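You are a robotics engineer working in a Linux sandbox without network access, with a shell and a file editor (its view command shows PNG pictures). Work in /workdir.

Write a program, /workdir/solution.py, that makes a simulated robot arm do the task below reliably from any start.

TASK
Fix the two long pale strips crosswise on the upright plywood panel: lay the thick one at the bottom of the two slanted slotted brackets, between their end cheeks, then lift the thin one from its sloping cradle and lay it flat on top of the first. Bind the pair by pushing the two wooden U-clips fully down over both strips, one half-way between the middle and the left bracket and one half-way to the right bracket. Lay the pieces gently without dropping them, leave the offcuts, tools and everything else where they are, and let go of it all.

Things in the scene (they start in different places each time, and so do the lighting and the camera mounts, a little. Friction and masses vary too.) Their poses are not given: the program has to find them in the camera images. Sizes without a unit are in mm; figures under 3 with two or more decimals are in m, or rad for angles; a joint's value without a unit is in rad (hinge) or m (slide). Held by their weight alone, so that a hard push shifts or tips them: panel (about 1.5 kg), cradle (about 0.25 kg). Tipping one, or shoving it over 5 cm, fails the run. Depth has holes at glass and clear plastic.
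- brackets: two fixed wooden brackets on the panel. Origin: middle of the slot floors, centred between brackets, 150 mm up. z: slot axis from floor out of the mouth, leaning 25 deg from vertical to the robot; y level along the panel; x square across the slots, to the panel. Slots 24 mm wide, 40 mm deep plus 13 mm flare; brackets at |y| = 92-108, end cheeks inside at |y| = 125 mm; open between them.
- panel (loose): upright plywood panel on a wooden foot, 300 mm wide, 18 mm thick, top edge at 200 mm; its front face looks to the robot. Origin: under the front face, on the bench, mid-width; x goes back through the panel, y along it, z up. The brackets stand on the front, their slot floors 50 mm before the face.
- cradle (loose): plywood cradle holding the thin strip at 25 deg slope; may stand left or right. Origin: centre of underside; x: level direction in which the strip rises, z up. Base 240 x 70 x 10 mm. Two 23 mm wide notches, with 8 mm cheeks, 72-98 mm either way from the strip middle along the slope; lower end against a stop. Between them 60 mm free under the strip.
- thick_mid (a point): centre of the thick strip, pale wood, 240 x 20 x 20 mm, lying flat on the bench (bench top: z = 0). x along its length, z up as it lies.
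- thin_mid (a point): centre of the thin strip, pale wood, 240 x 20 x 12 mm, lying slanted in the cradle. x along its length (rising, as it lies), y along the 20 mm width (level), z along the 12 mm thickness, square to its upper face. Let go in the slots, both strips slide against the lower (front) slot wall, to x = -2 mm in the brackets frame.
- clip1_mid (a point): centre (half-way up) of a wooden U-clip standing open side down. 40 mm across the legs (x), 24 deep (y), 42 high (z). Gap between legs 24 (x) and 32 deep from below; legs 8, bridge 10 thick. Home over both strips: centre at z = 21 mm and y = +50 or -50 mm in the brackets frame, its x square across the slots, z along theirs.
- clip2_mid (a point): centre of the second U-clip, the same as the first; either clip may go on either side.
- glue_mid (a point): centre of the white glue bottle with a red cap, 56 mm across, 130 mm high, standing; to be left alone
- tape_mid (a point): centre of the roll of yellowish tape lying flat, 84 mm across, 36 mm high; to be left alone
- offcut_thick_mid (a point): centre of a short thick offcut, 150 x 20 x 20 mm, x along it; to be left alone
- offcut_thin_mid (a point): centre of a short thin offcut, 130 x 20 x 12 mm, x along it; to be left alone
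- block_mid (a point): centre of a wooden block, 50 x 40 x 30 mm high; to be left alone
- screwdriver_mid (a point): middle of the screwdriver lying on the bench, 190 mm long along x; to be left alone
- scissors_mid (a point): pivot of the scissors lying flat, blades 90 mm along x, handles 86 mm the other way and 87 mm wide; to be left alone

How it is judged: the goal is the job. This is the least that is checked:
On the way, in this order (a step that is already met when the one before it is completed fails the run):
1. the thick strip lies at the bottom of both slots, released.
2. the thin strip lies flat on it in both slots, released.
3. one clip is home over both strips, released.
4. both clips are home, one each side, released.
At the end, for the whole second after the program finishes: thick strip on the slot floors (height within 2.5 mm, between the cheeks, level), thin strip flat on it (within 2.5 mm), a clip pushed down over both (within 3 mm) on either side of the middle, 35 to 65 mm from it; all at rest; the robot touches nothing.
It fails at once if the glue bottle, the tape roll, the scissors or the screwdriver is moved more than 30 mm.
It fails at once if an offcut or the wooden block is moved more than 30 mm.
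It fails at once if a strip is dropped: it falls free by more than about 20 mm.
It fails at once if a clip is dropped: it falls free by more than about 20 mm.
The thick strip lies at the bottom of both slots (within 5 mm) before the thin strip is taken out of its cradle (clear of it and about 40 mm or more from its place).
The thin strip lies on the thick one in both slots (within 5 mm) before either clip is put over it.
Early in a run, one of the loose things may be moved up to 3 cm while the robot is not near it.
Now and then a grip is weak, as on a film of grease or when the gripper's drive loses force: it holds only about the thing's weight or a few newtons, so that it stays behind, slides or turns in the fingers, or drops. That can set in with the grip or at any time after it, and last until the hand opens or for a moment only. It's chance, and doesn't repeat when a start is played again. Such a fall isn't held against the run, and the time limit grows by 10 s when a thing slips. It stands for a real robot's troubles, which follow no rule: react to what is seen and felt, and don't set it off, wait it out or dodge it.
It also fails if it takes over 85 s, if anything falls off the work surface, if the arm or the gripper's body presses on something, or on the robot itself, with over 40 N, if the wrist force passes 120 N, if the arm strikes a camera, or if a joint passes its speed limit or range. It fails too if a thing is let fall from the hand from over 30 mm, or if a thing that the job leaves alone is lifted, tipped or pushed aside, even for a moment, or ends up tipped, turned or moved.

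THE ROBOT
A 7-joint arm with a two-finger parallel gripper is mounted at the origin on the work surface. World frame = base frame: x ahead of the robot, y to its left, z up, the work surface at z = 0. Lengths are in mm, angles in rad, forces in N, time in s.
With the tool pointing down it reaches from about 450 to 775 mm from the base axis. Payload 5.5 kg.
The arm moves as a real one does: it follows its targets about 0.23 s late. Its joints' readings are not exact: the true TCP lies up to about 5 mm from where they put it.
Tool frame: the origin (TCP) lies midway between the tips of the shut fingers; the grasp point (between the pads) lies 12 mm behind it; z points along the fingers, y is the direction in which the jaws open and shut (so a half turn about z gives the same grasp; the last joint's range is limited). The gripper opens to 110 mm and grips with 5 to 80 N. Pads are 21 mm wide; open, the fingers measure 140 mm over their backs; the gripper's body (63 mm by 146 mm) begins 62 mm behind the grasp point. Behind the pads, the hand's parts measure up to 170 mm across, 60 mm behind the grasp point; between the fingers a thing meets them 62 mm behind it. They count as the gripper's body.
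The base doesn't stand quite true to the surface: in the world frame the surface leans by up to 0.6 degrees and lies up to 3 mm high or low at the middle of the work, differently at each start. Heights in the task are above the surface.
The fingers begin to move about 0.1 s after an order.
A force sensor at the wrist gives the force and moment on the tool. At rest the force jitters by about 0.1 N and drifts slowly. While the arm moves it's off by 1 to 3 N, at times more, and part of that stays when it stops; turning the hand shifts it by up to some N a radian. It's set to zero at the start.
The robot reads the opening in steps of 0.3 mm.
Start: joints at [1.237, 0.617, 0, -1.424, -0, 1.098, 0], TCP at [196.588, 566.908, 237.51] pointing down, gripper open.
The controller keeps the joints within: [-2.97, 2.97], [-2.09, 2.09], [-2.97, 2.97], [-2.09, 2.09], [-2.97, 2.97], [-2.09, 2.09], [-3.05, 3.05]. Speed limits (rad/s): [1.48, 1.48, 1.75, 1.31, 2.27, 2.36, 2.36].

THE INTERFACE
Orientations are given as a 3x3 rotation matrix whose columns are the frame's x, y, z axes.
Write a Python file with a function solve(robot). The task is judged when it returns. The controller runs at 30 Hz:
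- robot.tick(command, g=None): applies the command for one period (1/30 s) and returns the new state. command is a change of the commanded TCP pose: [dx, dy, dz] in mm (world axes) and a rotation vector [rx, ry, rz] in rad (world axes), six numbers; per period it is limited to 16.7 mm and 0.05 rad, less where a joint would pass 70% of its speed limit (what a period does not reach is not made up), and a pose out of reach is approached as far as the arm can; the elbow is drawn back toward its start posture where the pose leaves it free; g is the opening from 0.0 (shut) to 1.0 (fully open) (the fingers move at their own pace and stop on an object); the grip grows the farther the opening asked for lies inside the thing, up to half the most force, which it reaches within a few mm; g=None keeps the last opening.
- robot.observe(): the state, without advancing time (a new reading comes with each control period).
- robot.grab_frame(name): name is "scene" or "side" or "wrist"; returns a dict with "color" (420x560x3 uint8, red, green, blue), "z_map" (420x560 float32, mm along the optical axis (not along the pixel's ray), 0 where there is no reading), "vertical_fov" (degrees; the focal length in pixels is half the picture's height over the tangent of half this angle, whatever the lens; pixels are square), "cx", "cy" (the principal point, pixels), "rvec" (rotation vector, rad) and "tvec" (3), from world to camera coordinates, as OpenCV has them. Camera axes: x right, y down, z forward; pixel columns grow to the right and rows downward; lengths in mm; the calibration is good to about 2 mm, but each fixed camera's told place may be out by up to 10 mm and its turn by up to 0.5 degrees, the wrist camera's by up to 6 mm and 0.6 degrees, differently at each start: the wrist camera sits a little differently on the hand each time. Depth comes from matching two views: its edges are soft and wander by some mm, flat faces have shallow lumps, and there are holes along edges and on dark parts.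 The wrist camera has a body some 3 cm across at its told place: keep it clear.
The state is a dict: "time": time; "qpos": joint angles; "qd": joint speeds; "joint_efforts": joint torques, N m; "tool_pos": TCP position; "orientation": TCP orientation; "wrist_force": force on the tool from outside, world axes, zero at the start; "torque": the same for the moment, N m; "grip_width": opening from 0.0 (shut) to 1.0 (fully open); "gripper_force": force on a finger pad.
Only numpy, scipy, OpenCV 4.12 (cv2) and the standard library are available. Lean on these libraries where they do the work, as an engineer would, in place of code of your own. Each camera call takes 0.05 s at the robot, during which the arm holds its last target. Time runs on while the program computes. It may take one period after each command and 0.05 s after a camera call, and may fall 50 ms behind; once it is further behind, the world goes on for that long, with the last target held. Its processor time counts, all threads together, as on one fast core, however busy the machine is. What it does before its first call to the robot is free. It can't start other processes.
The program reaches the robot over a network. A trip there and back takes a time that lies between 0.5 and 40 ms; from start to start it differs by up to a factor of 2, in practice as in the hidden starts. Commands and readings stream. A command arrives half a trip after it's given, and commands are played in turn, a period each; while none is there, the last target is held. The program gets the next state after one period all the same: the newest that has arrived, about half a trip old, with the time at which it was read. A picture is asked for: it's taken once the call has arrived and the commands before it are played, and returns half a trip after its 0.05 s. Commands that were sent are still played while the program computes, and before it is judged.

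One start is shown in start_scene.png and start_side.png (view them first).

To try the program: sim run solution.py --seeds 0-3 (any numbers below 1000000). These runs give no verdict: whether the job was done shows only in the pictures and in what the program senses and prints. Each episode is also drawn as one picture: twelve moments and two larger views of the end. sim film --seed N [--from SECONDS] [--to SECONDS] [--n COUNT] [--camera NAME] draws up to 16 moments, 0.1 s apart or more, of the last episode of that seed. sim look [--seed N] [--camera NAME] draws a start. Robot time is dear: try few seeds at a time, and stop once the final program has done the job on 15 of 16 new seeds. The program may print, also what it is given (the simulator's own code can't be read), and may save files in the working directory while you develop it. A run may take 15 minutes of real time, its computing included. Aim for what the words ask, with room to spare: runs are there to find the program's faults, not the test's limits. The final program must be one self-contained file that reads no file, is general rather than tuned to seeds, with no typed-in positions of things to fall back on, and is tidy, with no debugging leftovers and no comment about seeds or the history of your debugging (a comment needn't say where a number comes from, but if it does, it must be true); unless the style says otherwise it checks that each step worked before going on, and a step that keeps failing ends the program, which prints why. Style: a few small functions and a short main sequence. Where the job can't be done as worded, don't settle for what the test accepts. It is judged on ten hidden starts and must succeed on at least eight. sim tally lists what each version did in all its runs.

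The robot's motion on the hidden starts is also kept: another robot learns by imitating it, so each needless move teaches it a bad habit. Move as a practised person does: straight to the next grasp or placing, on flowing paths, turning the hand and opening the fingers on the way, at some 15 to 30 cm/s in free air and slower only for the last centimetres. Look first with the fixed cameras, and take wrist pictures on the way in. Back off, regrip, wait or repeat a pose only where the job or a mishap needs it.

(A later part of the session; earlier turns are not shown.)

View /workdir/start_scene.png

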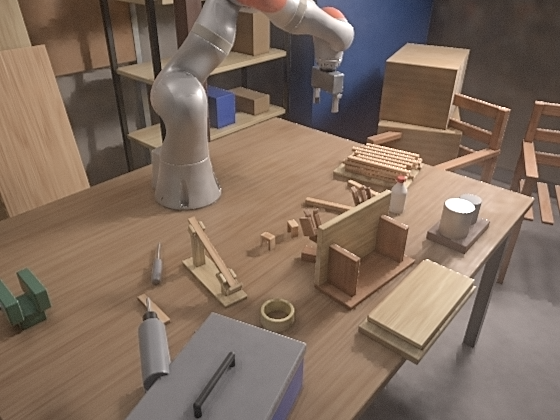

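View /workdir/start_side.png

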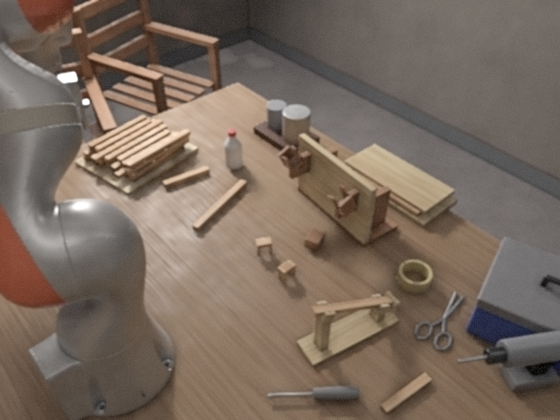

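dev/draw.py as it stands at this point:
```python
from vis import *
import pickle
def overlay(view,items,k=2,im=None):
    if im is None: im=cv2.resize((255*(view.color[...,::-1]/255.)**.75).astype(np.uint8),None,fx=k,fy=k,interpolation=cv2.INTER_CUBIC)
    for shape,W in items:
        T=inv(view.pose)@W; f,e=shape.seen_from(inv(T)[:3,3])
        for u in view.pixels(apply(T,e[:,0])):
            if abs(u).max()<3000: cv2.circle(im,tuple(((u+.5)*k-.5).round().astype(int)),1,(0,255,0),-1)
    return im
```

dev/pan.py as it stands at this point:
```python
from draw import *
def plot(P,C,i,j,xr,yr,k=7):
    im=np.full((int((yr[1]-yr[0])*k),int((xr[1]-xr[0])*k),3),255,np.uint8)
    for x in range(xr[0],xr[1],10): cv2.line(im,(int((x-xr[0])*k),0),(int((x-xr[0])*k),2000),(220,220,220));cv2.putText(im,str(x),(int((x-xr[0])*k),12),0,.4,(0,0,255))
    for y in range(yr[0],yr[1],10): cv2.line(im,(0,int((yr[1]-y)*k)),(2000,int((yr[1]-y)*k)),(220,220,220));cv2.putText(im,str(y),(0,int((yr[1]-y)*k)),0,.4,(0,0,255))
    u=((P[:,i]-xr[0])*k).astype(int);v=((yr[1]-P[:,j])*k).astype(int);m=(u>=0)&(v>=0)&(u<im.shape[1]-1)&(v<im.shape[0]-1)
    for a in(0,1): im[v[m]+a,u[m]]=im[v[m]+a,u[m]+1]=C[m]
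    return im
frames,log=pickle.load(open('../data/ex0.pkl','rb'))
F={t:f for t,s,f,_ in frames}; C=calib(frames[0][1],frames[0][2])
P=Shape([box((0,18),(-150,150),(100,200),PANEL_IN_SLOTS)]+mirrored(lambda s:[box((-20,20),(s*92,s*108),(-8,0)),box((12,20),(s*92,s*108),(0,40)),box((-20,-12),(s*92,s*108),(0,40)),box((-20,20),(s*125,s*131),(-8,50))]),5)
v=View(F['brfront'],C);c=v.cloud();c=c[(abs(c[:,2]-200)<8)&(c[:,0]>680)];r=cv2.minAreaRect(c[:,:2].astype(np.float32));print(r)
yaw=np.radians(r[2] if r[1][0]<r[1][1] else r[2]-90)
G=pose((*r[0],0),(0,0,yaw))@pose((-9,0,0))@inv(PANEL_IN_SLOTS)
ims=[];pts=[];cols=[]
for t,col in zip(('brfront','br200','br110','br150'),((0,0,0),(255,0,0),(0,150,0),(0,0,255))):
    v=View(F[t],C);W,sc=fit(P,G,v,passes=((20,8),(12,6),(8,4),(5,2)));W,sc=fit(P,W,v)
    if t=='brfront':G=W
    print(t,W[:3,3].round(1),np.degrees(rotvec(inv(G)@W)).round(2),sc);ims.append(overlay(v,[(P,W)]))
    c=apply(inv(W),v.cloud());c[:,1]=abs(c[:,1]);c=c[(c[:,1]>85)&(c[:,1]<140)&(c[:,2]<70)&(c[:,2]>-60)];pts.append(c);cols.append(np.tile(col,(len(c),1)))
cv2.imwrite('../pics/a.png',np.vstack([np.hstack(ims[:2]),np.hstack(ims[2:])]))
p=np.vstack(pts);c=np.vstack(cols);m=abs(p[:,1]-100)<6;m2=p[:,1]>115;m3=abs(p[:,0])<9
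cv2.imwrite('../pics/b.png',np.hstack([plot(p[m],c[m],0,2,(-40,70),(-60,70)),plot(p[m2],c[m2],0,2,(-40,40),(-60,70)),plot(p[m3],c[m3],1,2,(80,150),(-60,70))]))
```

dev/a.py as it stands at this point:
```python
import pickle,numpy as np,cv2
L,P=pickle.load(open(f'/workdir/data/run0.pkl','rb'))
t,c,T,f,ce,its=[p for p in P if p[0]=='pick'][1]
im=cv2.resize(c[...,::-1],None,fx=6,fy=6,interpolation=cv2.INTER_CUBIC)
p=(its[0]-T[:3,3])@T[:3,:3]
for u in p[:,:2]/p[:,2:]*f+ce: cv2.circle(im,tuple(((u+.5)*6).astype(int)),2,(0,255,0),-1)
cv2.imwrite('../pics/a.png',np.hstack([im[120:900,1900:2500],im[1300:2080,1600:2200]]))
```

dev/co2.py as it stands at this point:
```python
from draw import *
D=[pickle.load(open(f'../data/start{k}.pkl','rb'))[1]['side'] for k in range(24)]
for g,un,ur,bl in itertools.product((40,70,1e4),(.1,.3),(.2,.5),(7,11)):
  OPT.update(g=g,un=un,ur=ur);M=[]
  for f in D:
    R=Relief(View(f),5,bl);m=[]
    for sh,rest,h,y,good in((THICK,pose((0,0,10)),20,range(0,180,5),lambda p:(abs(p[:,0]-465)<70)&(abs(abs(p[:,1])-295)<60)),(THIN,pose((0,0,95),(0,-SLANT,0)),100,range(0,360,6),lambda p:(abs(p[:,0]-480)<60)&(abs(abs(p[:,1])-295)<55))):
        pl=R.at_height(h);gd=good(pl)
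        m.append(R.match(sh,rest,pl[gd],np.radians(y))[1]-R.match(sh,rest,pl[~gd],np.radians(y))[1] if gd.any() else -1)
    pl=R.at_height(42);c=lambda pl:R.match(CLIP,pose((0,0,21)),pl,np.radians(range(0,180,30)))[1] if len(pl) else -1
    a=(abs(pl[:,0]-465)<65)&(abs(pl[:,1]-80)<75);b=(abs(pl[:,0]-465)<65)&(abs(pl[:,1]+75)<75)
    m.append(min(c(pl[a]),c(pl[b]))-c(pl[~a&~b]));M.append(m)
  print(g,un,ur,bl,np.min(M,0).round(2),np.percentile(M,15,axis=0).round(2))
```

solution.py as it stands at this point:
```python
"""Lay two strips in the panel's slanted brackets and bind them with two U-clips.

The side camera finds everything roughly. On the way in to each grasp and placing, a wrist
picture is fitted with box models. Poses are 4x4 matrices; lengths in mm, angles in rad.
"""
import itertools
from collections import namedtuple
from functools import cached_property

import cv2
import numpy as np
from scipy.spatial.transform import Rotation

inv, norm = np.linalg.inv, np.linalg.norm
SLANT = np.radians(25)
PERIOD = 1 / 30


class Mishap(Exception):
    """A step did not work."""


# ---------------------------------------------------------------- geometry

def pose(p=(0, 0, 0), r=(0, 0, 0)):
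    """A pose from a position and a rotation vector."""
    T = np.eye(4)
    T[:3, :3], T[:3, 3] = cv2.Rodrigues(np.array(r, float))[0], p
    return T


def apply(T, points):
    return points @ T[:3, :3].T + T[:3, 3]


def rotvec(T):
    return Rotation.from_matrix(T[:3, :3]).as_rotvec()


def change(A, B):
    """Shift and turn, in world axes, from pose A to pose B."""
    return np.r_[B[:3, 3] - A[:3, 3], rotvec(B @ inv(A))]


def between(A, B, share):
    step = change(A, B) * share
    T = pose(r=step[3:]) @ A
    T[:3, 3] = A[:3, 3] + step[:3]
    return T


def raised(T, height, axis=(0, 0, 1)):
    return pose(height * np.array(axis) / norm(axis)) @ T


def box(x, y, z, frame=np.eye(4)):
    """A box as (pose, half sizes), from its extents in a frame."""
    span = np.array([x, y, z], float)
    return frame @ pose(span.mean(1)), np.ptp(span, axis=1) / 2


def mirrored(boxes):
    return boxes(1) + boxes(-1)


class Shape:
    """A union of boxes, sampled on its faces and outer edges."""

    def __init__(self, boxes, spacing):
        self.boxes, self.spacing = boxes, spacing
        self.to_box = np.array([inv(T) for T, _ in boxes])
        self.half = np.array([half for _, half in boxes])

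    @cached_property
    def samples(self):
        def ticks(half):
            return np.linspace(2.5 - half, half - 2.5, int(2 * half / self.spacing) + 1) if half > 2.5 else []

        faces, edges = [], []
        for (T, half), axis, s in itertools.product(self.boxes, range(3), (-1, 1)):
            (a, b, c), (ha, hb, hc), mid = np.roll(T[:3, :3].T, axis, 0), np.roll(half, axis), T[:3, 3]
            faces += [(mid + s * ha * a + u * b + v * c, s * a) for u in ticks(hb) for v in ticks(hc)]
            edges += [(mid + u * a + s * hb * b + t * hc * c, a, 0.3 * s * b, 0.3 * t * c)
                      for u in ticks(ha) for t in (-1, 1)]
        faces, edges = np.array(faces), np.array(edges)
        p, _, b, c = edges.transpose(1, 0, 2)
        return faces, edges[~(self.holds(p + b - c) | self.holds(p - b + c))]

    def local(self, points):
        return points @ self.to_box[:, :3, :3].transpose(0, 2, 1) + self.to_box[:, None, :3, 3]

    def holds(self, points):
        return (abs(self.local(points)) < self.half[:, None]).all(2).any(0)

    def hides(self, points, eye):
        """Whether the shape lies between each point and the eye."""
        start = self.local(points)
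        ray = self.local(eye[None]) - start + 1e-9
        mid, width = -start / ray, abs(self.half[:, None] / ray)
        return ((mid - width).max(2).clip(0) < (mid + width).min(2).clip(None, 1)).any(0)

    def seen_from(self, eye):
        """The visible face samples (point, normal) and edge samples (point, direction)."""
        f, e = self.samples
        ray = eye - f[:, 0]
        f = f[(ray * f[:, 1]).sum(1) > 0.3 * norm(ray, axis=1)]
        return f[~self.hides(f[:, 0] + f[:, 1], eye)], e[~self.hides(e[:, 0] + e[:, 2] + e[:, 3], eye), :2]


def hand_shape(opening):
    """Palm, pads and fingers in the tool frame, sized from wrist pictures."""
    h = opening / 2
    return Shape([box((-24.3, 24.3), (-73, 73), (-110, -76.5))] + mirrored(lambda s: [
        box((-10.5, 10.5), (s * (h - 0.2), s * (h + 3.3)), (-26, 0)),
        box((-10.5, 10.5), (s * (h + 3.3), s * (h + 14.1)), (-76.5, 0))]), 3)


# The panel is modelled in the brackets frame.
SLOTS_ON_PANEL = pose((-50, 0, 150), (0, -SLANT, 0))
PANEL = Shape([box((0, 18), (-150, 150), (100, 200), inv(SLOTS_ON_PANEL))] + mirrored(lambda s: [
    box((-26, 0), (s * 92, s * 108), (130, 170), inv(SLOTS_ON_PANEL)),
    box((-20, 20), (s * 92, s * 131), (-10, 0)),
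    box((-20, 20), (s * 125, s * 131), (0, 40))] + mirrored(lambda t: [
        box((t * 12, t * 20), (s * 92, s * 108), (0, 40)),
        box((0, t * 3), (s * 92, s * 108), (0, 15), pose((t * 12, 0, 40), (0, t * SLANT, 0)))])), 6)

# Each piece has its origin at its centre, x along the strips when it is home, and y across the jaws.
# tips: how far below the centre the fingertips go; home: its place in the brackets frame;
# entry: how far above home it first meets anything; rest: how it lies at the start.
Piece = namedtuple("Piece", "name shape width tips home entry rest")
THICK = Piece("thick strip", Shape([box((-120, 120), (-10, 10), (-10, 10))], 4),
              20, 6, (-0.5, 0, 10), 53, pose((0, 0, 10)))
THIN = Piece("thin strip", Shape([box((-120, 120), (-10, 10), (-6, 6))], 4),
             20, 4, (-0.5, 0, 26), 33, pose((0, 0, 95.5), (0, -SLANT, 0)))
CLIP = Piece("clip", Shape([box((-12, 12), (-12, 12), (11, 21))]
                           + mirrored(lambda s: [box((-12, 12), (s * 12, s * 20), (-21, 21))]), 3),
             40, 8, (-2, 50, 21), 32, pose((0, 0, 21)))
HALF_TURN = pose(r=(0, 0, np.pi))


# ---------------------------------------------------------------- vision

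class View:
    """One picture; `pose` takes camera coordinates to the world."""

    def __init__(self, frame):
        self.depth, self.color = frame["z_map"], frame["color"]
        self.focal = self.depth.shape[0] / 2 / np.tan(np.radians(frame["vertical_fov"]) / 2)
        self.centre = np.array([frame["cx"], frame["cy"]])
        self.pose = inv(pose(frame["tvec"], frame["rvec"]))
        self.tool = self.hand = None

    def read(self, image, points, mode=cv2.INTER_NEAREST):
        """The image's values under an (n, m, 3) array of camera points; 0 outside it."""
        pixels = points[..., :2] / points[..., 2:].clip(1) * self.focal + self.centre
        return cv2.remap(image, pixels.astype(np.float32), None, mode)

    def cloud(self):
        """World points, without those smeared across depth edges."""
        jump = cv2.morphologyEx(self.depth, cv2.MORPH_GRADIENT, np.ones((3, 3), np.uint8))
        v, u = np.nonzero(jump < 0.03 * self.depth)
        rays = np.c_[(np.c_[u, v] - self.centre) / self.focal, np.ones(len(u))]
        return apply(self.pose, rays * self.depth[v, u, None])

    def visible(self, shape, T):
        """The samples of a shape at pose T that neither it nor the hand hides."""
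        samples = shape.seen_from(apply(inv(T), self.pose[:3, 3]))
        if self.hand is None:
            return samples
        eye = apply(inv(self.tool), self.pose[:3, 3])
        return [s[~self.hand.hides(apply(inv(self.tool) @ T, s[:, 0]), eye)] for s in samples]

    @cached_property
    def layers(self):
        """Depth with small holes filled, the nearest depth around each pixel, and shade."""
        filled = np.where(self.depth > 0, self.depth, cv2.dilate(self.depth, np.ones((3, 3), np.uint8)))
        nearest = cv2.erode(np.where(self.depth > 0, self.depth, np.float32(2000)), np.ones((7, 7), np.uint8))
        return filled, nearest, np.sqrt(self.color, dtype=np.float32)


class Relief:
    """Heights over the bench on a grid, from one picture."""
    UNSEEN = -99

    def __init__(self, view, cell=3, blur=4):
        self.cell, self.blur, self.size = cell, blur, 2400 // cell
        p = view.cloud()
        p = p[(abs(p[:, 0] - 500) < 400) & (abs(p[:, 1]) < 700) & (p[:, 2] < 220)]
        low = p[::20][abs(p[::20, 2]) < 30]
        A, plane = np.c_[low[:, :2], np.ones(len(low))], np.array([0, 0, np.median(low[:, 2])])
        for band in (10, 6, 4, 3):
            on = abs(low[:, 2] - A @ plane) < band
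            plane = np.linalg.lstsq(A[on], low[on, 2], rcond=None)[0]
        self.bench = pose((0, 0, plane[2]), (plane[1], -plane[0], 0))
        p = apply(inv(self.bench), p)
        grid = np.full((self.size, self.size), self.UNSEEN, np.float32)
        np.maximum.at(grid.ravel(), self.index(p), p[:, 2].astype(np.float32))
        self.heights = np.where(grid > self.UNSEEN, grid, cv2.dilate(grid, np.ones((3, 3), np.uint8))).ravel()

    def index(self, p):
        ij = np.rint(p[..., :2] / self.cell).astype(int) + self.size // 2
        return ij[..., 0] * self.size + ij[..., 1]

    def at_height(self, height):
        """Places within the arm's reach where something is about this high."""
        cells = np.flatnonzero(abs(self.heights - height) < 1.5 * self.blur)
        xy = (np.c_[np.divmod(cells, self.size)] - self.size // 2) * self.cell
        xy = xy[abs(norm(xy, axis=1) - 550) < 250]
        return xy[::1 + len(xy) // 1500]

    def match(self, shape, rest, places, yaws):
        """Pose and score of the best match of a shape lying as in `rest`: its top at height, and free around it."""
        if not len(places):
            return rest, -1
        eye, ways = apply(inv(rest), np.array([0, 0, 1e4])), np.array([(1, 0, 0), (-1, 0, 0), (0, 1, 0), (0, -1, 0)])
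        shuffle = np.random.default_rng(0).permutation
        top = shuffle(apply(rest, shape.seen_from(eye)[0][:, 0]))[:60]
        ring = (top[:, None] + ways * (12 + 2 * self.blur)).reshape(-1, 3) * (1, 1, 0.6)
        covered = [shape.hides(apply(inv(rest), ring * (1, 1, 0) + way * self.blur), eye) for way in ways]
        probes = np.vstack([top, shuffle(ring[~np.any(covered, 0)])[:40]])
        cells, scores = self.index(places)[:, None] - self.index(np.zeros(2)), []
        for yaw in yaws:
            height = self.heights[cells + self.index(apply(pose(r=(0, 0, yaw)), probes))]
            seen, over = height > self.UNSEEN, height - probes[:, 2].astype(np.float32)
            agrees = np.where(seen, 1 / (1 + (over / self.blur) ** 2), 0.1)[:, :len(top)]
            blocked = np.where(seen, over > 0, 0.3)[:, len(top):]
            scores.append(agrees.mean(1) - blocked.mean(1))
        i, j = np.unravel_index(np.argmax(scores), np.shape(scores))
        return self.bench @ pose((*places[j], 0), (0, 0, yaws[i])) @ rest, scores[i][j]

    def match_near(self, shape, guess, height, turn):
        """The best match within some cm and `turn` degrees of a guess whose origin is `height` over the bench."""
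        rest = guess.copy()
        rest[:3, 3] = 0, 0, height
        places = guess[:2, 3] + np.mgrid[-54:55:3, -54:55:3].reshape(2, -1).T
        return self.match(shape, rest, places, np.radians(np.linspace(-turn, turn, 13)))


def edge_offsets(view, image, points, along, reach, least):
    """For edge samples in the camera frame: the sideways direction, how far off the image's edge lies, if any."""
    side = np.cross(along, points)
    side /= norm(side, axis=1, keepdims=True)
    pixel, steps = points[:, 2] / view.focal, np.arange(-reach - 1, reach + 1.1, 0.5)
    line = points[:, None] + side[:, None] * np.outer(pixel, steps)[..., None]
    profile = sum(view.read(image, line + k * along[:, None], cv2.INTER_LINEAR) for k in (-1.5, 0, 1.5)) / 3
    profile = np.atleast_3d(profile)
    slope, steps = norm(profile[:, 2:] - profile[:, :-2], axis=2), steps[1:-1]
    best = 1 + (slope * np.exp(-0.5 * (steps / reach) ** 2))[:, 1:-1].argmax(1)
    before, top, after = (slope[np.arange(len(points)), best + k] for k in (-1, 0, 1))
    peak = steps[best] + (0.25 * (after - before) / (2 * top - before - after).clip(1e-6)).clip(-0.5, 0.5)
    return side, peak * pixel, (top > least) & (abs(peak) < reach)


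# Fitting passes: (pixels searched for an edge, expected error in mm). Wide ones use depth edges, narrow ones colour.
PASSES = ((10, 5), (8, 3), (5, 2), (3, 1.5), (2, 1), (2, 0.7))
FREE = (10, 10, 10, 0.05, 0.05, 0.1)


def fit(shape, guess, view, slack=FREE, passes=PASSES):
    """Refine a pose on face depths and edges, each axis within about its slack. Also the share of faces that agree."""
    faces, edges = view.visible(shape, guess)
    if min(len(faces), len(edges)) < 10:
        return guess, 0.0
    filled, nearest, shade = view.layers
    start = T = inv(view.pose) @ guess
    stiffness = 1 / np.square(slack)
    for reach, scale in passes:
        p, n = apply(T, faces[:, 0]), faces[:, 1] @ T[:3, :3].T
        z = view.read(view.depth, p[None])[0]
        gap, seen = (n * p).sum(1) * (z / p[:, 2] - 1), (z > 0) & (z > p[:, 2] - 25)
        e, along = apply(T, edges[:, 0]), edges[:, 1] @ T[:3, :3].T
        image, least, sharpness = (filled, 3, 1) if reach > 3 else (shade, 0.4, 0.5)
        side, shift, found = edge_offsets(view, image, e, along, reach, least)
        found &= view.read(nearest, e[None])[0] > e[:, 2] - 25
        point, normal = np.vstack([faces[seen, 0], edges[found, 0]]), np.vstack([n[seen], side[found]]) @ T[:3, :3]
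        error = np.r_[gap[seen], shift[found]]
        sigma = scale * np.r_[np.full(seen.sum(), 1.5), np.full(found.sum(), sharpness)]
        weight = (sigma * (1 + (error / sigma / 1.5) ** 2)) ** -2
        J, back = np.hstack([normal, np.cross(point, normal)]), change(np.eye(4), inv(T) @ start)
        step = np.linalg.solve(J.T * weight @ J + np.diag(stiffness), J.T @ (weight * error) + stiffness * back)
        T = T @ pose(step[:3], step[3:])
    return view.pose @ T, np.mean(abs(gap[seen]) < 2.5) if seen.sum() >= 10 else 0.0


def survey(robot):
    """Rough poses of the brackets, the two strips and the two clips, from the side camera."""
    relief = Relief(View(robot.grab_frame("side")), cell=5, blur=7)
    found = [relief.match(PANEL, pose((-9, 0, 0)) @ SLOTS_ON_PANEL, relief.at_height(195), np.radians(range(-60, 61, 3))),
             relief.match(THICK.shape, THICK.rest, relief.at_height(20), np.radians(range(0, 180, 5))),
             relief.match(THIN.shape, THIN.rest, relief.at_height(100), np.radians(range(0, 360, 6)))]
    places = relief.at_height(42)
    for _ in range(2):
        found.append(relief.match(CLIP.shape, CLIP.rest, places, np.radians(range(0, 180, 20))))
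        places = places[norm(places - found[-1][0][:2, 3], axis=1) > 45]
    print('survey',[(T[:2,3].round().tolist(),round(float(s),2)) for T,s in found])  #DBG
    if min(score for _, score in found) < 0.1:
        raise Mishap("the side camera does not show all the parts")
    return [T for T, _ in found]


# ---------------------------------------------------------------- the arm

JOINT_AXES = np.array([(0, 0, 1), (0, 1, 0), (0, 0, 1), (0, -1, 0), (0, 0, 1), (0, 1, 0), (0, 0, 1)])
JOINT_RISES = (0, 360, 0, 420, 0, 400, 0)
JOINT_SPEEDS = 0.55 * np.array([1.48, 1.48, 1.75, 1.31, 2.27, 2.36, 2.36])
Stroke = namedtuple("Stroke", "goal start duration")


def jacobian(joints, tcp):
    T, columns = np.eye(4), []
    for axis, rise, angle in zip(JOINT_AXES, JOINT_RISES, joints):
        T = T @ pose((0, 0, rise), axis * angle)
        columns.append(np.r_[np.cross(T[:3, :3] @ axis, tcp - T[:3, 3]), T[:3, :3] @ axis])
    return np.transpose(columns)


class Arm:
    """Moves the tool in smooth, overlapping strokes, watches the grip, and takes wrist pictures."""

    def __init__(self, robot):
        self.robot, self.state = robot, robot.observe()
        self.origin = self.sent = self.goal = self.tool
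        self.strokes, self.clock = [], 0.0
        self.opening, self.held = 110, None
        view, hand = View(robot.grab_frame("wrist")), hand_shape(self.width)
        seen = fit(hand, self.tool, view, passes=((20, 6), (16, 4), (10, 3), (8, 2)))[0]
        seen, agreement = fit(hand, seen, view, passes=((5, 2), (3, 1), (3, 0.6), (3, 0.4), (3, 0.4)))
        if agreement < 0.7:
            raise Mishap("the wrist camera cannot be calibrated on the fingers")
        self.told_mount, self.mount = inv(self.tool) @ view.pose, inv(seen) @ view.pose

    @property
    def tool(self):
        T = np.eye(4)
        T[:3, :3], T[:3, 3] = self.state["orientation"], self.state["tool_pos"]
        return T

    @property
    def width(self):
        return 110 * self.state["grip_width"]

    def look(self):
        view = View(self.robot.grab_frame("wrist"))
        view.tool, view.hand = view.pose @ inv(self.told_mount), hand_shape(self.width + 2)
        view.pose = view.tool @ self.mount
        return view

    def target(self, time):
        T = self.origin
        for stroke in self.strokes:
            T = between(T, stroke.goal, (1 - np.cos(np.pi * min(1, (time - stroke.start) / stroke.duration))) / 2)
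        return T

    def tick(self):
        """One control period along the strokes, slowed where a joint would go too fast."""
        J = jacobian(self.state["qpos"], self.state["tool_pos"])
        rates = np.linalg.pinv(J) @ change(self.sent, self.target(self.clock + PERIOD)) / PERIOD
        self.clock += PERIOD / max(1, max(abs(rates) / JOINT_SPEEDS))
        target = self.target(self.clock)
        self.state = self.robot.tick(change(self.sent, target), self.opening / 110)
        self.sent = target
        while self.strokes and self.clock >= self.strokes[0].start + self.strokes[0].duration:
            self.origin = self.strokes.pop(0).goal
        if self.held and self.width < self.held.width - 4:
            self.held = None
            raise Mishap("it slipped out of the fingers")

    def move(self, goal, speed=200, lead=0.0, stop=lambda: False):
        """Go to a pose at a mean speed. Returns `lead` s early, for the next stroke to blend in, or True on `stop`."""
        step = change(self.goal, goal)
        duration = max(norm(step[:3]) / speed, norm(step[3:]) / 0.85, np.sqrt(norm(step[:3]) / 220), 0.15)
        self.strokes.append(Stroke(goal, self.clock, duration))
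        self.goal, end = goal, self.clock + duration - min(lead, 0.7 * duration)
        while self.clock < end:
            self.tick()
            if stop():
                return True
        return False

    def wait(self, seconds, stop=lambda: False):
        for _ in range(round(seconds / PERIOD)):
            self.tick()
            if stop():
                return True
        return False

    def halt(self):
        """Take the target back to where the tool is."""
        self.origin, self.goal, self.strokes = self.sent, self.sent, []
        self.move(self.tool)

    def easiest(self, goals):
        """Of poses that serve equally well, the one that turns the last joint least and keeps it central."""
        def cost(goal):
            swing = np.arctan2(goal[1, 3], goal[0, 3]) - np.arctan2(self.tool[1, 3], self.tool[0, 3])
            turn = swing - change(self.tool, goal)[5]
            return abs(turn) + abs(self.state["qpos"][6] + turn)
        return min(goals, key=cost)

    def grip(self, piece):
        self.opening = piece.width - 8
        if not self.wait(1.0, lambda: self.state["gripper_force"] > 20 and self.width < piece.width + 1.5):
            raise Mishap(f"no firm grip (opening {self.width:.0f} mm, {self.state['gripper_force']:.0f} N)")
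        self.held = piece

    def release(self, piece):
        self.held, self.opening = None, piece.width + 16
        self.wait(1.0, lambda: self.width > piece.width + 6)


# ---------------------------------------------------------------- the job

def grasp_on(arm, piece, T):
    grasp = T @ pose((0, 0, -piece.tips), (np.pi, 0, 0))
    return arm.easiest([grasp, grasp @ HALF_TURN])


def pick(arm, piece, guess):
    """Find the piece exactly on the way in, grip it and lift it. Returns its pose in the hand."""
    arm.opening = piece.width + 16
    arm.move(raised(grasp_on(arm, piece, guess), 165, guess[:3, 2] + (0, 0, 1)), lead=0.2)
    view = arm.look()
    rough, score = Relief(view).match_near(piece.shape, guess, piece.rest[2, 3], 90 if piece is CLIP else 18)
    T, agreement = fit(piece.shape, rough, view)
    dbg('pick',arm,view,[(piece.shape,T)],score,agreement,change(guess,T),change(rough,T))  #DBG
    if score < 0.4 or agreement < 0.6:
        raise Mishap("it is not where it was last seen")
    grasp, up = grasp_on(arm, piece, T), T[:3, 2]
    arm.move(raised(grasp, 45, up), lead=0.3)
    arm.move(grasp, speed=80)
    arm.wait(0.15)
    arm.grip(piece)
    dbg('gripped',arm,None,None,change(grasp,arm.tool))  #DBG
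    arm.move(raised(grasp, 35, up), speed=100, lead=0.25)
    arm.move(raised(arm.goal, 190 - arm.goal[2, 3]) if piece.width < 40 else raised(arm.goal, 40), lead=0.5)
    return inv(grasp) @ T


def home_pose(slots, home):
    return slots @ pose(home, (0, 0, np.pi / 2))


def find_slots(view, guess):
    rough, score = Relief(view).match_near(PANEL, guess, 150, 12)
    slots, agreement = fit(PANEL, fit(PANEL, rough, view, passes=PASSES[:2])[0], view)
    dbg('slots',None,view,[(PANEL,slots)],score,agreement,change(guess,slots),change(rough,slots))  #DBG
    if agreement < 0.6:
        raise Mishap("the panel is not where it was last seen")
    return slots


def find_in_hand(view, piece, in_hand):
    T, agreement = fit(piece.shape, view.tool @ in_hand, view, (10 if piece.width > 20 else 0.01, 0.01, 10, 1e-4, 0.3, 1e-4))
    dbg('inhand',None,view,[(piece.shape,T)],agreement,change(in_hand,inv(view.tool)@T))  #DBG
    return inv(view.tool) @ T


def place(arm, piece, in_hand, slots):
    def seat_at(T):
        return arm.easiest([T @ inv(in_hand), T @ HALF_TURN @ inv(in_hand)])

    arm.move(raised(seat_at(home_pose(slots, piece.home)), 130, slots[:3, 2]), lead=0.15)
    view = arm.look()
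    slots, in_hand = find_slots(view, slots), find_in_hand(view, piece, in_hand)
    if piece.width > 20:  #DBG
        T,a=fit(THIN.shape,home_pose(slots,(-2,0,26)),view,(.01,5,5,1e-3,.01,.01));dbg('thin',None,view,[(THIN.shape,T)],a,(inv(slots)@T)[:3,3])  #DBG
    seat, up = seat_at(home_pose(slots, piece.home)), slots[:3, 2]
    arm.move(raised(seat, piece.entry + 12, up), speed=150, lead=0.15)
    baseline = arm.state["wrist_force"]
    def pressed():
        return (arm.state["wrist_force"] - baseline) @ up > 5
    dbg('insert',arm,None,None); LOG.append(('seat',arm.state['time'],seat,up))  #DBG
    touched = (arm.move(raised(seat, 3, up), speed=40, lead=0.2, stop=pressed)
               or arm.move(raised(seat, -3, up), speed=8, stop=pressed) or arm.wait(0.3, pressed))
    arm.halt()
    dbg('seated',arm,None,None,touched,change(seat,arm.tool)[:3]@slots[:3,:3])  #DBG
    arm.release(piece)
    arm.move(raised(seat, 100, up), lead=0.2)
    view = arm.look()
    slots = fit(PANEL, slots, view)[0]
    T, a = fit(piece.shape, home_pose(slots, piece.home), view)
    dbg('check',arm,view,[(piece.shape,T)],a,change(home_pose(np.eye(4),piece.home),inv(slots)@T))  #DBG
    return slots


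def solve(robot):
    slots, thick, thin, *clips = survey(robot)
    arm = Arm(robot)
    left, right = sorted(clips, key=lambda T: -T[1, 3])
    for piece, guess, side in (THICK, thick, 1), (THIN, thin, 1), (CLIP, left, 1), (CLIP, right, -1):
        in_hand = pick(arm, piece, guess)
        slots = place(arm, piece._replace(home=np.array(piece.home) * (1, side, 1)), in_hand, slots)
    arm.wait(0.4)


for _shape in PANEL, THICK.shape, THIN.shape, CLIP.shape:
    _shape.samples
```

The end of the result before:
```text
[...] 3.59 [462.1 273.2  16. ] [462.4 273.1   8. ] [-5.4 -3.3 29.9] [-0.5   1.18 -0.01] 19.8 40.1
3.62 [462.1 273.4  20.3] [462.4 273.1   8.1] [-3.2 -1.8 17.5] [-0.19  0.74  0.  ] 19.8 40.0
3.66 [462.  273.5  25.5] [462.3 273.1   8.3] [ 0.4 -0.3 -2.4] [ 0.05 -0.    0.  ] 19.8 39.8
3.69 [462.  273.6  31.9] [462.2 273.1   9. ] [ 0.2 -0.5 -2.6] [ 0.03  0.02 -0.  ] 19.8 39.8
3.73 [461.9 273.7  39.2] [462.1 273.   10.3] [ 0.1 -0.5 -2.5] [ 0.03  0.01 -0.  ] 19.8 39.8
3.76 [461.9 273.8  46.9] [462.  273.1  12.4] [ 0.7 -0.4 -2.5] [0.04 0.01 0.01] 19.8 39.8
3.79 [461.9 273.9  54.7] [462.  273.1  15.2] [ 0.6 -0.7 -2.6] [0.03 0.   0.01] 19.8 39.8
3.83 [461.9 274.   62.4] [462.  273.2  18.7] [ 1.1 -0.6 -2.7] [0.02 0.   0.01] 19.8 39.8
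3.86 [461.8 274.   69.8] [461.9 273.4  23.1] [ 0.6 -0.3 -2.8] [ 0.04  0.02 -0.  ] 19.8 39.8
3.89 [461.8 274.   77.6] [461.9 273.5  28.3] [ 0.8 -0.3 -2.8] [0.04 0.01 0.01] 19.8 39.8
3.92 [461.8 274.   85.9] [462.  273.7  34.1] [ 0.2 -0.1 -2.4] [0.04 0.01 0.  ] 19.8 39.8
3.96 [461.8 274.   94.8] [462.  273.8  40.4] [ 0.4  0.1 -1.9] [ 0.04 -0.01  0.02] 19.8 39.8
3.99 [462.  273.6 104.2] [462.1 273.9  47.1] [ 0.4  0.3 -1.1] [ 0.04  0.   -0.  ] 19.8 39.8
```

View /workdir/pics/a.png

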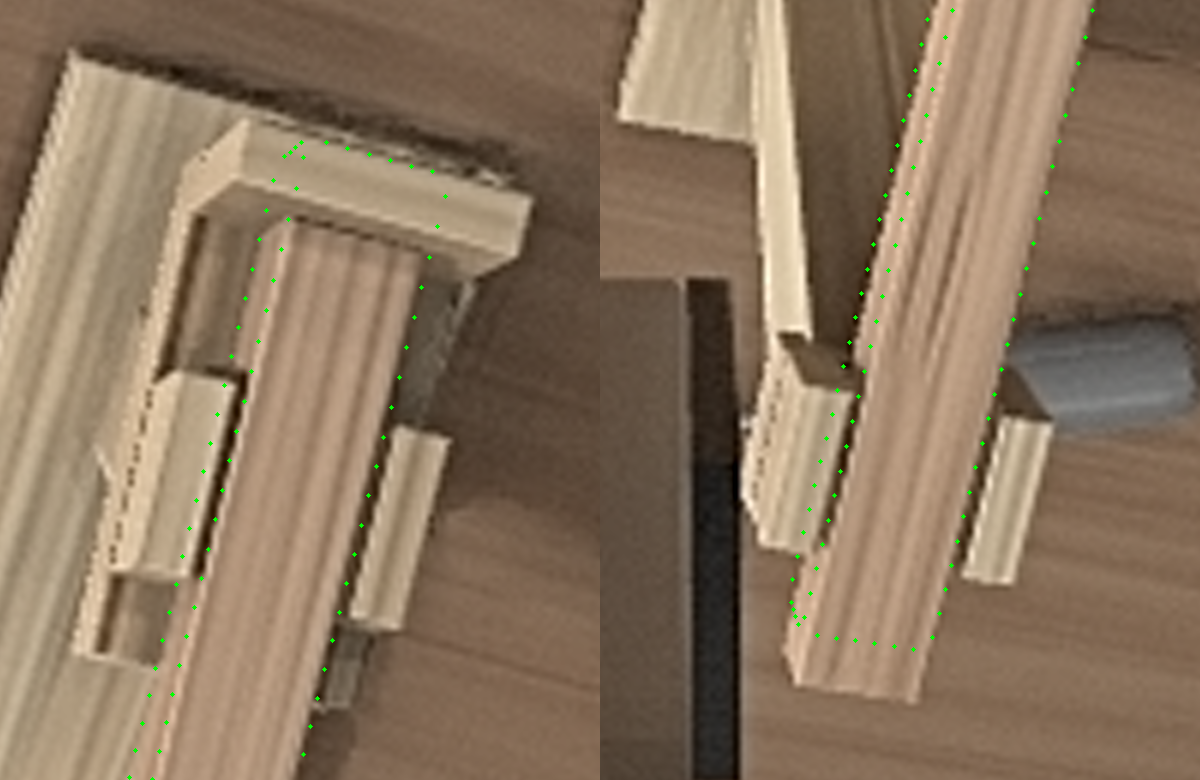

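```bash
cd /workdir/dev; cat > a.py <<'E'
import sys;sys.path.insert(0,'..')
from solution import *
import pickle
exec(open('pan.py').read().split('frames,log')[0].replace('from draw import *',''))
L,P=pickle.load(open(f'/workdir/data/run0.pkl','rb'))
t,c,T,f,ce,its=[p for p in P if p[0]=='pick'][1]
fr=[l[1] for l in L if l[0]=='frame' and np.array_equal(l[1]['color'],c)][0]
v=View(fr);v.pose=T;R=Relief(v);W,_=R.match(THIN.shape,THIN.rest,R.at_height(100),np.radians(range(0,360,3)))
W,a=fit(THIN.shape,W,v,(10,10,10,.003,.003,.1));print(inv(R.bench)@W)
for dx in (9,11):
  W2,a=fit(THIN.shape,W@pose((dx,0,0)),v,(10,10,10,.003,.003,.1),PASSES[3:]);print((inv(W)@W2)[:3,3],(inv(R.bench)@W2)[2,3])
v_,u_=np.nonzero(v.depth>0);p=apply(inv(W2)@T,np.c_[(np.c_[u_,v_]-ce)/f,np.ones(len(u_))]*v.depth[v_,u_,None])
col=np.zeros((len(p),3),np.uint8);col[abs(p[:,1])>12]=(0,0,255);m=abs(p[:,1])<22;m2=p[:,2]>-3
cv2.imwrite('../pics/a.png',np.vstack([plot(p[m],col[m],0,2,(-140,130),(-30,30)),plot(p[m2],col[m2],0,1,(-140,130),(-30,30))]))
E
python3 a.py
```

View /workdir/pics/a.png

```text
[[-9.05266462e-01  4.12446019e-02  4.22837457e-01  4.62725482e+02]
 [-3.58637949e-02 -9.99142760e-01  2.06768689e-02 -2.87939542e+02]
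 [ 4.23327793e-01  3.55352017e-03  9.05969620e-01  9.62150331e+01]
 [ 0.00000000e+00  0.00000000e+00  0.00000000e+00  1.00000000e+00]]
[ 8.42852392  0.26046765 -0.0402155 ] 99.74755309315866
[10.36619988  0.18767524 -0.04507   ] 100.56316847947183
```

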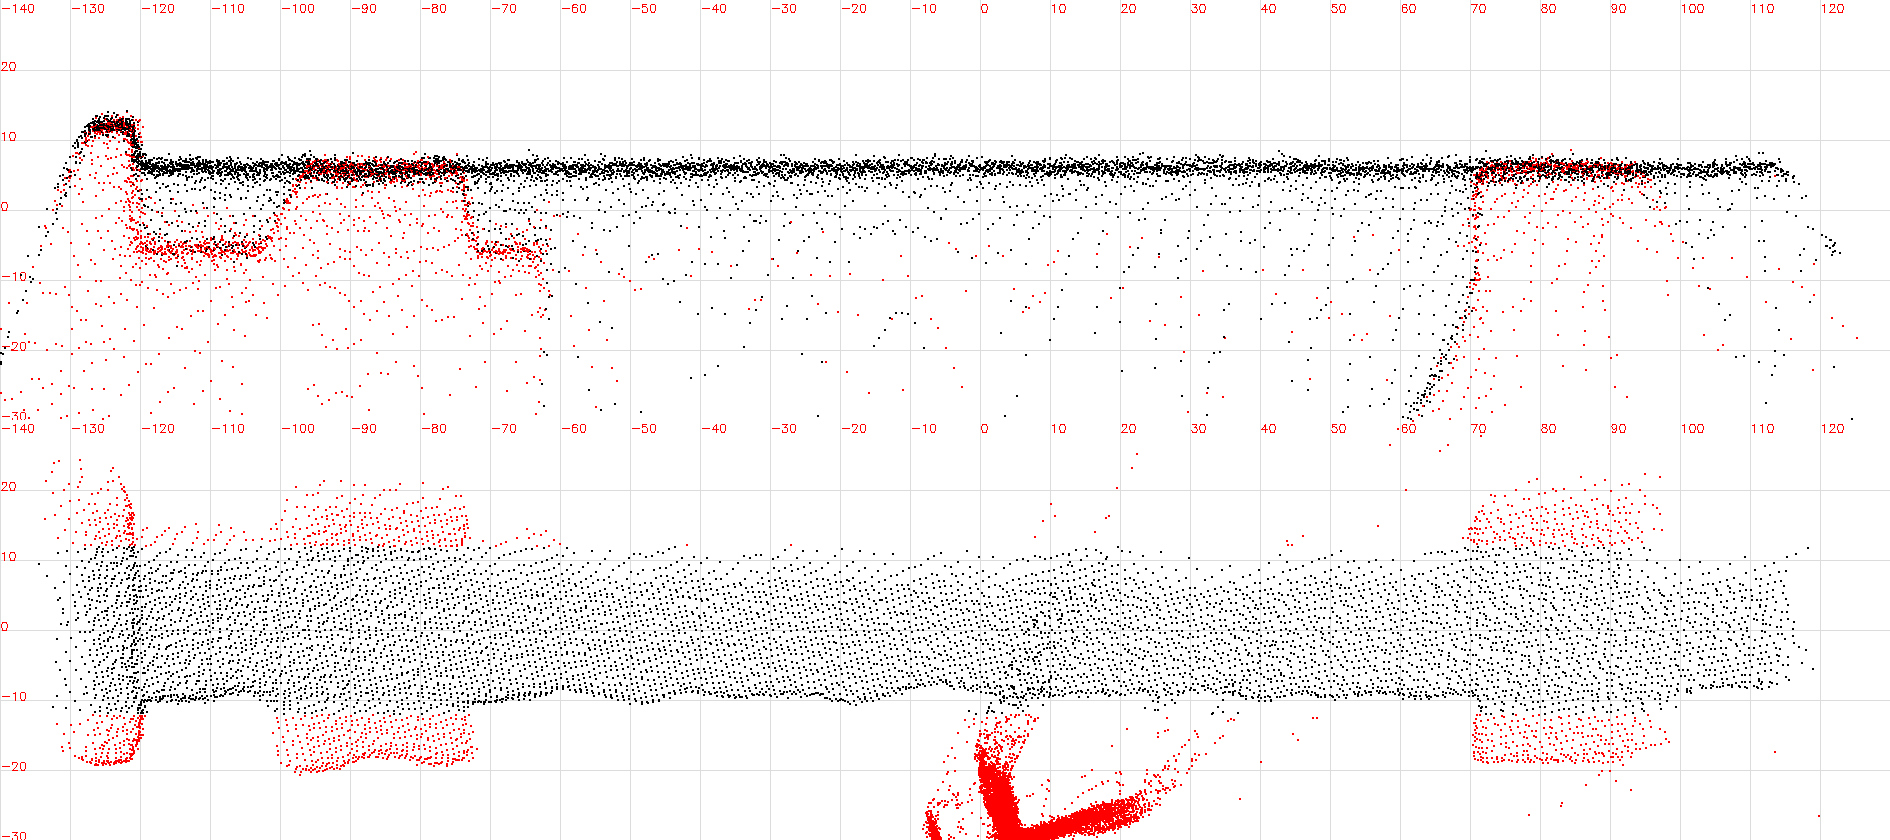

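```bash
cd /workdir; python3 - <<'E'
s=open('solution.py').read()
a=s.index('class Relief:');b=s.index('def edge_offsets')
s=s[:a]+'''def places_at(view, height, margin):
    """Places on the bench, within the arm's reach, where the picture shows something of this height."""
    p = apply(inv(view.bench), view.cloud)
    p = p[(abs(p[:, 2] - height) < margin) & (abs(norm(p[:, :2], axis=1) - 550) < 250) & (p[:, 0] > 200)]
    places = np.unique(np.rint(p[:, :2] / 5), axis=0) * 5
    return places[::1 + len(places) // 1500]


def match(view, shape, lie, places, yaws, blur=4):
    """Pose and score of the best match for a shape that lies as given: its top is there, and nothing beside it."""
    if not len(places):
        return lie, -1
    eye, ways = apply(inv(lie), np.array([0, 0, 1e4])), np.array([(1, 0, 0), (-1, 0, 0), (0, 1, 0), (0, -1, 0)])
    faces, shuffle = shape.seen_from(eye)[0], np.random.default_rng(0).permutation
    top = shuffle(apply(lie, faces[faces[:, 1] @ lie[2, :3] > 0.7, 0]))[:80]
    ring = (top[:, None] + ways * (OPT['ro'] + blur)).reshape(-1, 3)
    covered = [shape.hides(apply(inv(lie), ring * (1, 1, 0) + way * blur), eye) for way in ways]
    probes = np.vstack([top, shuffle(ring[~np.any(covered, 0)])[:40]*(1,1,OPT['rz'])])
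    to_camera = inv(view.pose) @ view.bench
    shifts, scores = (places @ to_camera[:3, :2].T).astype(np.float32)[:, None], []
    for yaw in np.radians(yaws):
        points = shifts + apply(to_camera @ pose(r=(0, 0, yaw)), probes).astype(np.float32)
        behind = view.read(view.depth, points) - points[..., 2]
        touching = 1 / (1 + (behind / blur) ** 2)
        there = np.where(behind < -OPT['h'], OPT['un'], touching)[:, :len(top)]
        beside = np.where(behind < -OPT['h'], OPT['ur'], np.maximum(touching, behind < 0))[:, len(top):]
        scores.append(there.mean(1) - beside.mean(1))
    i, j = np.unravel_index(np.argmax(scores), np.shape(scores))
    return view.bench @ pose((*places[j], 0), (0, 0, np.radians(yaws[i]))) @ lie, scores[i][j]
OPT=dict(ro=14,rz=1,h=60,un=.2,ur=.2)

def match_near(view, shape, guess, height, turn):
    """The best match within some cm and `turn` degrees of a guess whose origin is `height` over the bench."""
    lie = guess.copy()
    lie[:3, 3] = 0, 0, height
    places = guess[:2, 3] + np.mgrid[-56:57:4, -56:57:4].reshape(2, -1).T
    return match(view, shape, lie, places, np.linspace(-turn, turn, 13))


'''+s[b:]
a=s.index('    def cloud(self):');b=s.index('    def visible')
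s=s[:a]+'''    @cached_property
    def cloud(self):
        v, u = np.nonzero(self.depth[::2, ::2])
        rays = np.c_[(2 * np.c_[u, v] - self.centre) / self.focal, np.ones(len(u))]
        return apply(self.pose, rays * self.depth[2 * v, 2 * u, None])

    @cached_property
    def bench(self):
        """The pose that takes the plane z = 0 to the bench top as this picture shows it."""
        p = self.cloud[::5]
        p = p[(abs(p[:, 2]) < 30) & (norm(p[:, :2], axis=1) < 850) & (p[:, 0] > 100)]
        A, plane = np.c_[p[:, :2], np.ones(len(p))], np.array([0, 0, np.median(p[:, 2])])
        for band in (10, 6, 4, 3):
            on = abs(p[:, 2] - A @ plane) < band
            plane = np.linalg.lstsq(A[on], p[on, 2], rcond=None)[0]
        return pose((0, 0, plane[2]), (plane[1], -plane[0], 0))

'''+s[b:]
s=s.replace("95.5","100")
s=s.replace("HALF_TURN =",'''THIN_IN_CRADLE = Shape(THIN.shape.boxes + [box((-128, -120), (-19.5, 19.5), (-6, 12))] + mirrored(lambda s: mirrored(
    lambda t: [box((s * 72, s * 98), (t * 11.5, t * 19.5), (-6, 6))])), 4)
HALF_TURN =''')
open('solution.py','w').write(s)
E
cd dev; cat > co2.py <<'E'
import sys;sys.path.insert(0,'..')
from solution import *
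import pickle
D=[View(pickle.load(open(f'../data/start{k}.pkl','rb'))[1]['side']) for k in range(24)]
D.append(View([l[1] for l in pickle.load(open('../data/run0.pkl','rb'))[0] if l[0]=='frame'][0]))
def run(a):
  ro,rz,h,un,bl=a
  OPT.update(ro=ro,rz=rz,h=h,un=un,ur=.3);M=[]
  for v in D:
    m=[]
    for sh,rest,hh,y,good in((THICK.shape,THICK.rest,20,range(0,180,5),lambda p:(abs(p[:,0]-465)<130)&(abs(abs(p[:,1])-295)<70)),(THIN_IN_CRADLE,THIN.rest,105,range(0,360,6),lambda p:(abs(p[:,0]-480)<80)&(abs(abs(p[:,1])-295)<55)),
      (PANEL,pose((-9,0,0))@SLOTS_ON_PANEL,195,range(-60,61,3),lambda p:(abs(p[:,0]-695)<40)&(abs(p[:,1]-15)<80))):
        pl=places_at(v,hh,10);gd=good(pl)
        W,sc=match(v,sh,rest,pl[gd],y,bl);m.append(sc-match(v,sh,rest,pl[~gd],y,bl)[1])
        if hh==105: cr=W
    pl=places_at(v,42,10);pl=pl[norm(pl-cr[:2,3],axis=1)>150];c=lambda pl:match(v,CLIP.shape,CLIP.rest,pl,range(0,180,30),bl)[1]
    a_=(abs(pl[:,0]-465)<65)&(abs(pl[:,1]-80)<75);b=(abs(pl[:,0]-465)<65)&(abs(pl[:,1]+75)<75)
    m.append(min(c(pl[a_]),c(pl[b]))-c(pl[~a_&~b]));M.append(m)
  print(a,np.min(M,0).round(2),np.percentile(M,15,axis=0).round(2),flush=True)
import multiprocessing as mp
mp.get_context('fork').Pool(4).map(run,list(itertools.product((12,20),(1,.75),(60,),(.05,.2),(8,14,22))))
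E
OMP_NUM_THREADS=1 OPENBLAS_NUM_THREADS=1 python3 co2.py | sort
```

```text
(12, 0.75, 60, 0.05, 14) [ 0.1  -0.19 -0.02 -0.2 ] [ 0.14 -0.05  0.01  0.05]
(12, 0.75, 60, 0.05, 22) [-0.1  -0.26  0.06 -0.21] [-0.01  0.01  0.09 -0.  ]
(12, 0.75, 60, 0.05, 8) [-0.   -0.03 -0.13 -0.15] [ 0.1   0.03 -0.07  0.03]
(12, 0.75, 60, 0.2, 14) [ 0.1  -0.14  0.02 -0.19] [ 0.14 -0.03  0.04  0.05]
(12, 0.75, 60, 0.2, 22) [-0.1  -0.23  0.07 -0.21] [-0.01  0.02  0.12  0.  ]
(12, 0.75, 60, 0.2, 8) [-0.   -0.02 -0.12 -0.15] [ 0.1   0.03 -0.06  0.03]
(12, 1, 60, 0.05, 14) [ 0.13 -0.2   0.09 -0.13] [0.18 0.11 0.13 0.06]
(12, 1, 60, 0.05, 22) [-0.04 -0.2   0.08 -0.17] [0.06 0.2  0.18 0.01]
(12, 1, 60, 0.05, 8) [ 0.01 -0.11 -0.03 -0.1 ] [0.13 0.11 0.01 0.08]
(12, 1, 60, 0.2, 14) [ 0.13 -0.21  0.1  -0.13] [0.18 0.11 0.14 0.07]
(12, 1, 60, 0.2, 22) [-0.04 -0.16  0.08 -0.17] [0.06 0.21 0.2  0.02]
(12, 1, 60, 0.2, 8) [ 0.01 -0.1  -0.   -0.1 ] [0.13 0.12 0.03 0.08]
(20, 0.75, 60, 0.05, 14) [ 0.08 -0.17  0.01 -0.23] [ 0.1   0.03  0.08 -0.02]
(20, 0.75, 60, 0.05, 22) [-0.1  -0.28  0.03 -0.28] [-0.07  0.06  0.17 -0.07]
(20, 0.75, 60, 0.05, 8) [ 0.04 -0.09 -0.1  -0.15] [ 0.11  0.   -0.06  0.01]
(20, 0.75, 60, 0.2, 14) [ 0.07 -0.11  0.04 -0.23] [ 0.1   0.02  0.11 -0.01]
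(20, 0.75, 60, 0.2, 22) [-0.1  -0.26  0.05 -0.28] [-0.07  0.06  0.19 -0.06]
(20, 0.75, 60, 0.2, 8) [ 0.04 -0.04 -0.07 -0.15] [ 0.11  0.01 -0.05  0.02]
(20, 1, 60, 0.05, 14) [ 0.1  -0.25  0.09 -0.2 ] [0.13 0.12 0.13 0.  ]
(20, 1, 60, 0.05, 22) [-0.02 -0.24  0.08 -0.26] [ 0.01  0.2   0.2  -0.06]
(20, 1, 60, 0.05, 8) [ 0.04 -0.22  0.01 -0.14] [0.13 0.08 0.03 0.04]
(20, 1, 60, 0.2, 14) [ 0.1  -0.19  0.12 -0.21] [0.13 0.13 0.15 0.  ]
(20, 1, 60, 0.2, 22) [-0.02 -0.22  0.09 -0.26] [ 0.01  0.21  0.21 -0.06]
(20, 1, 60, 0.2, 8) [ 0.04 -0.16  0.03 -0.14] [0.13 0.09 0.06 0.04]
```

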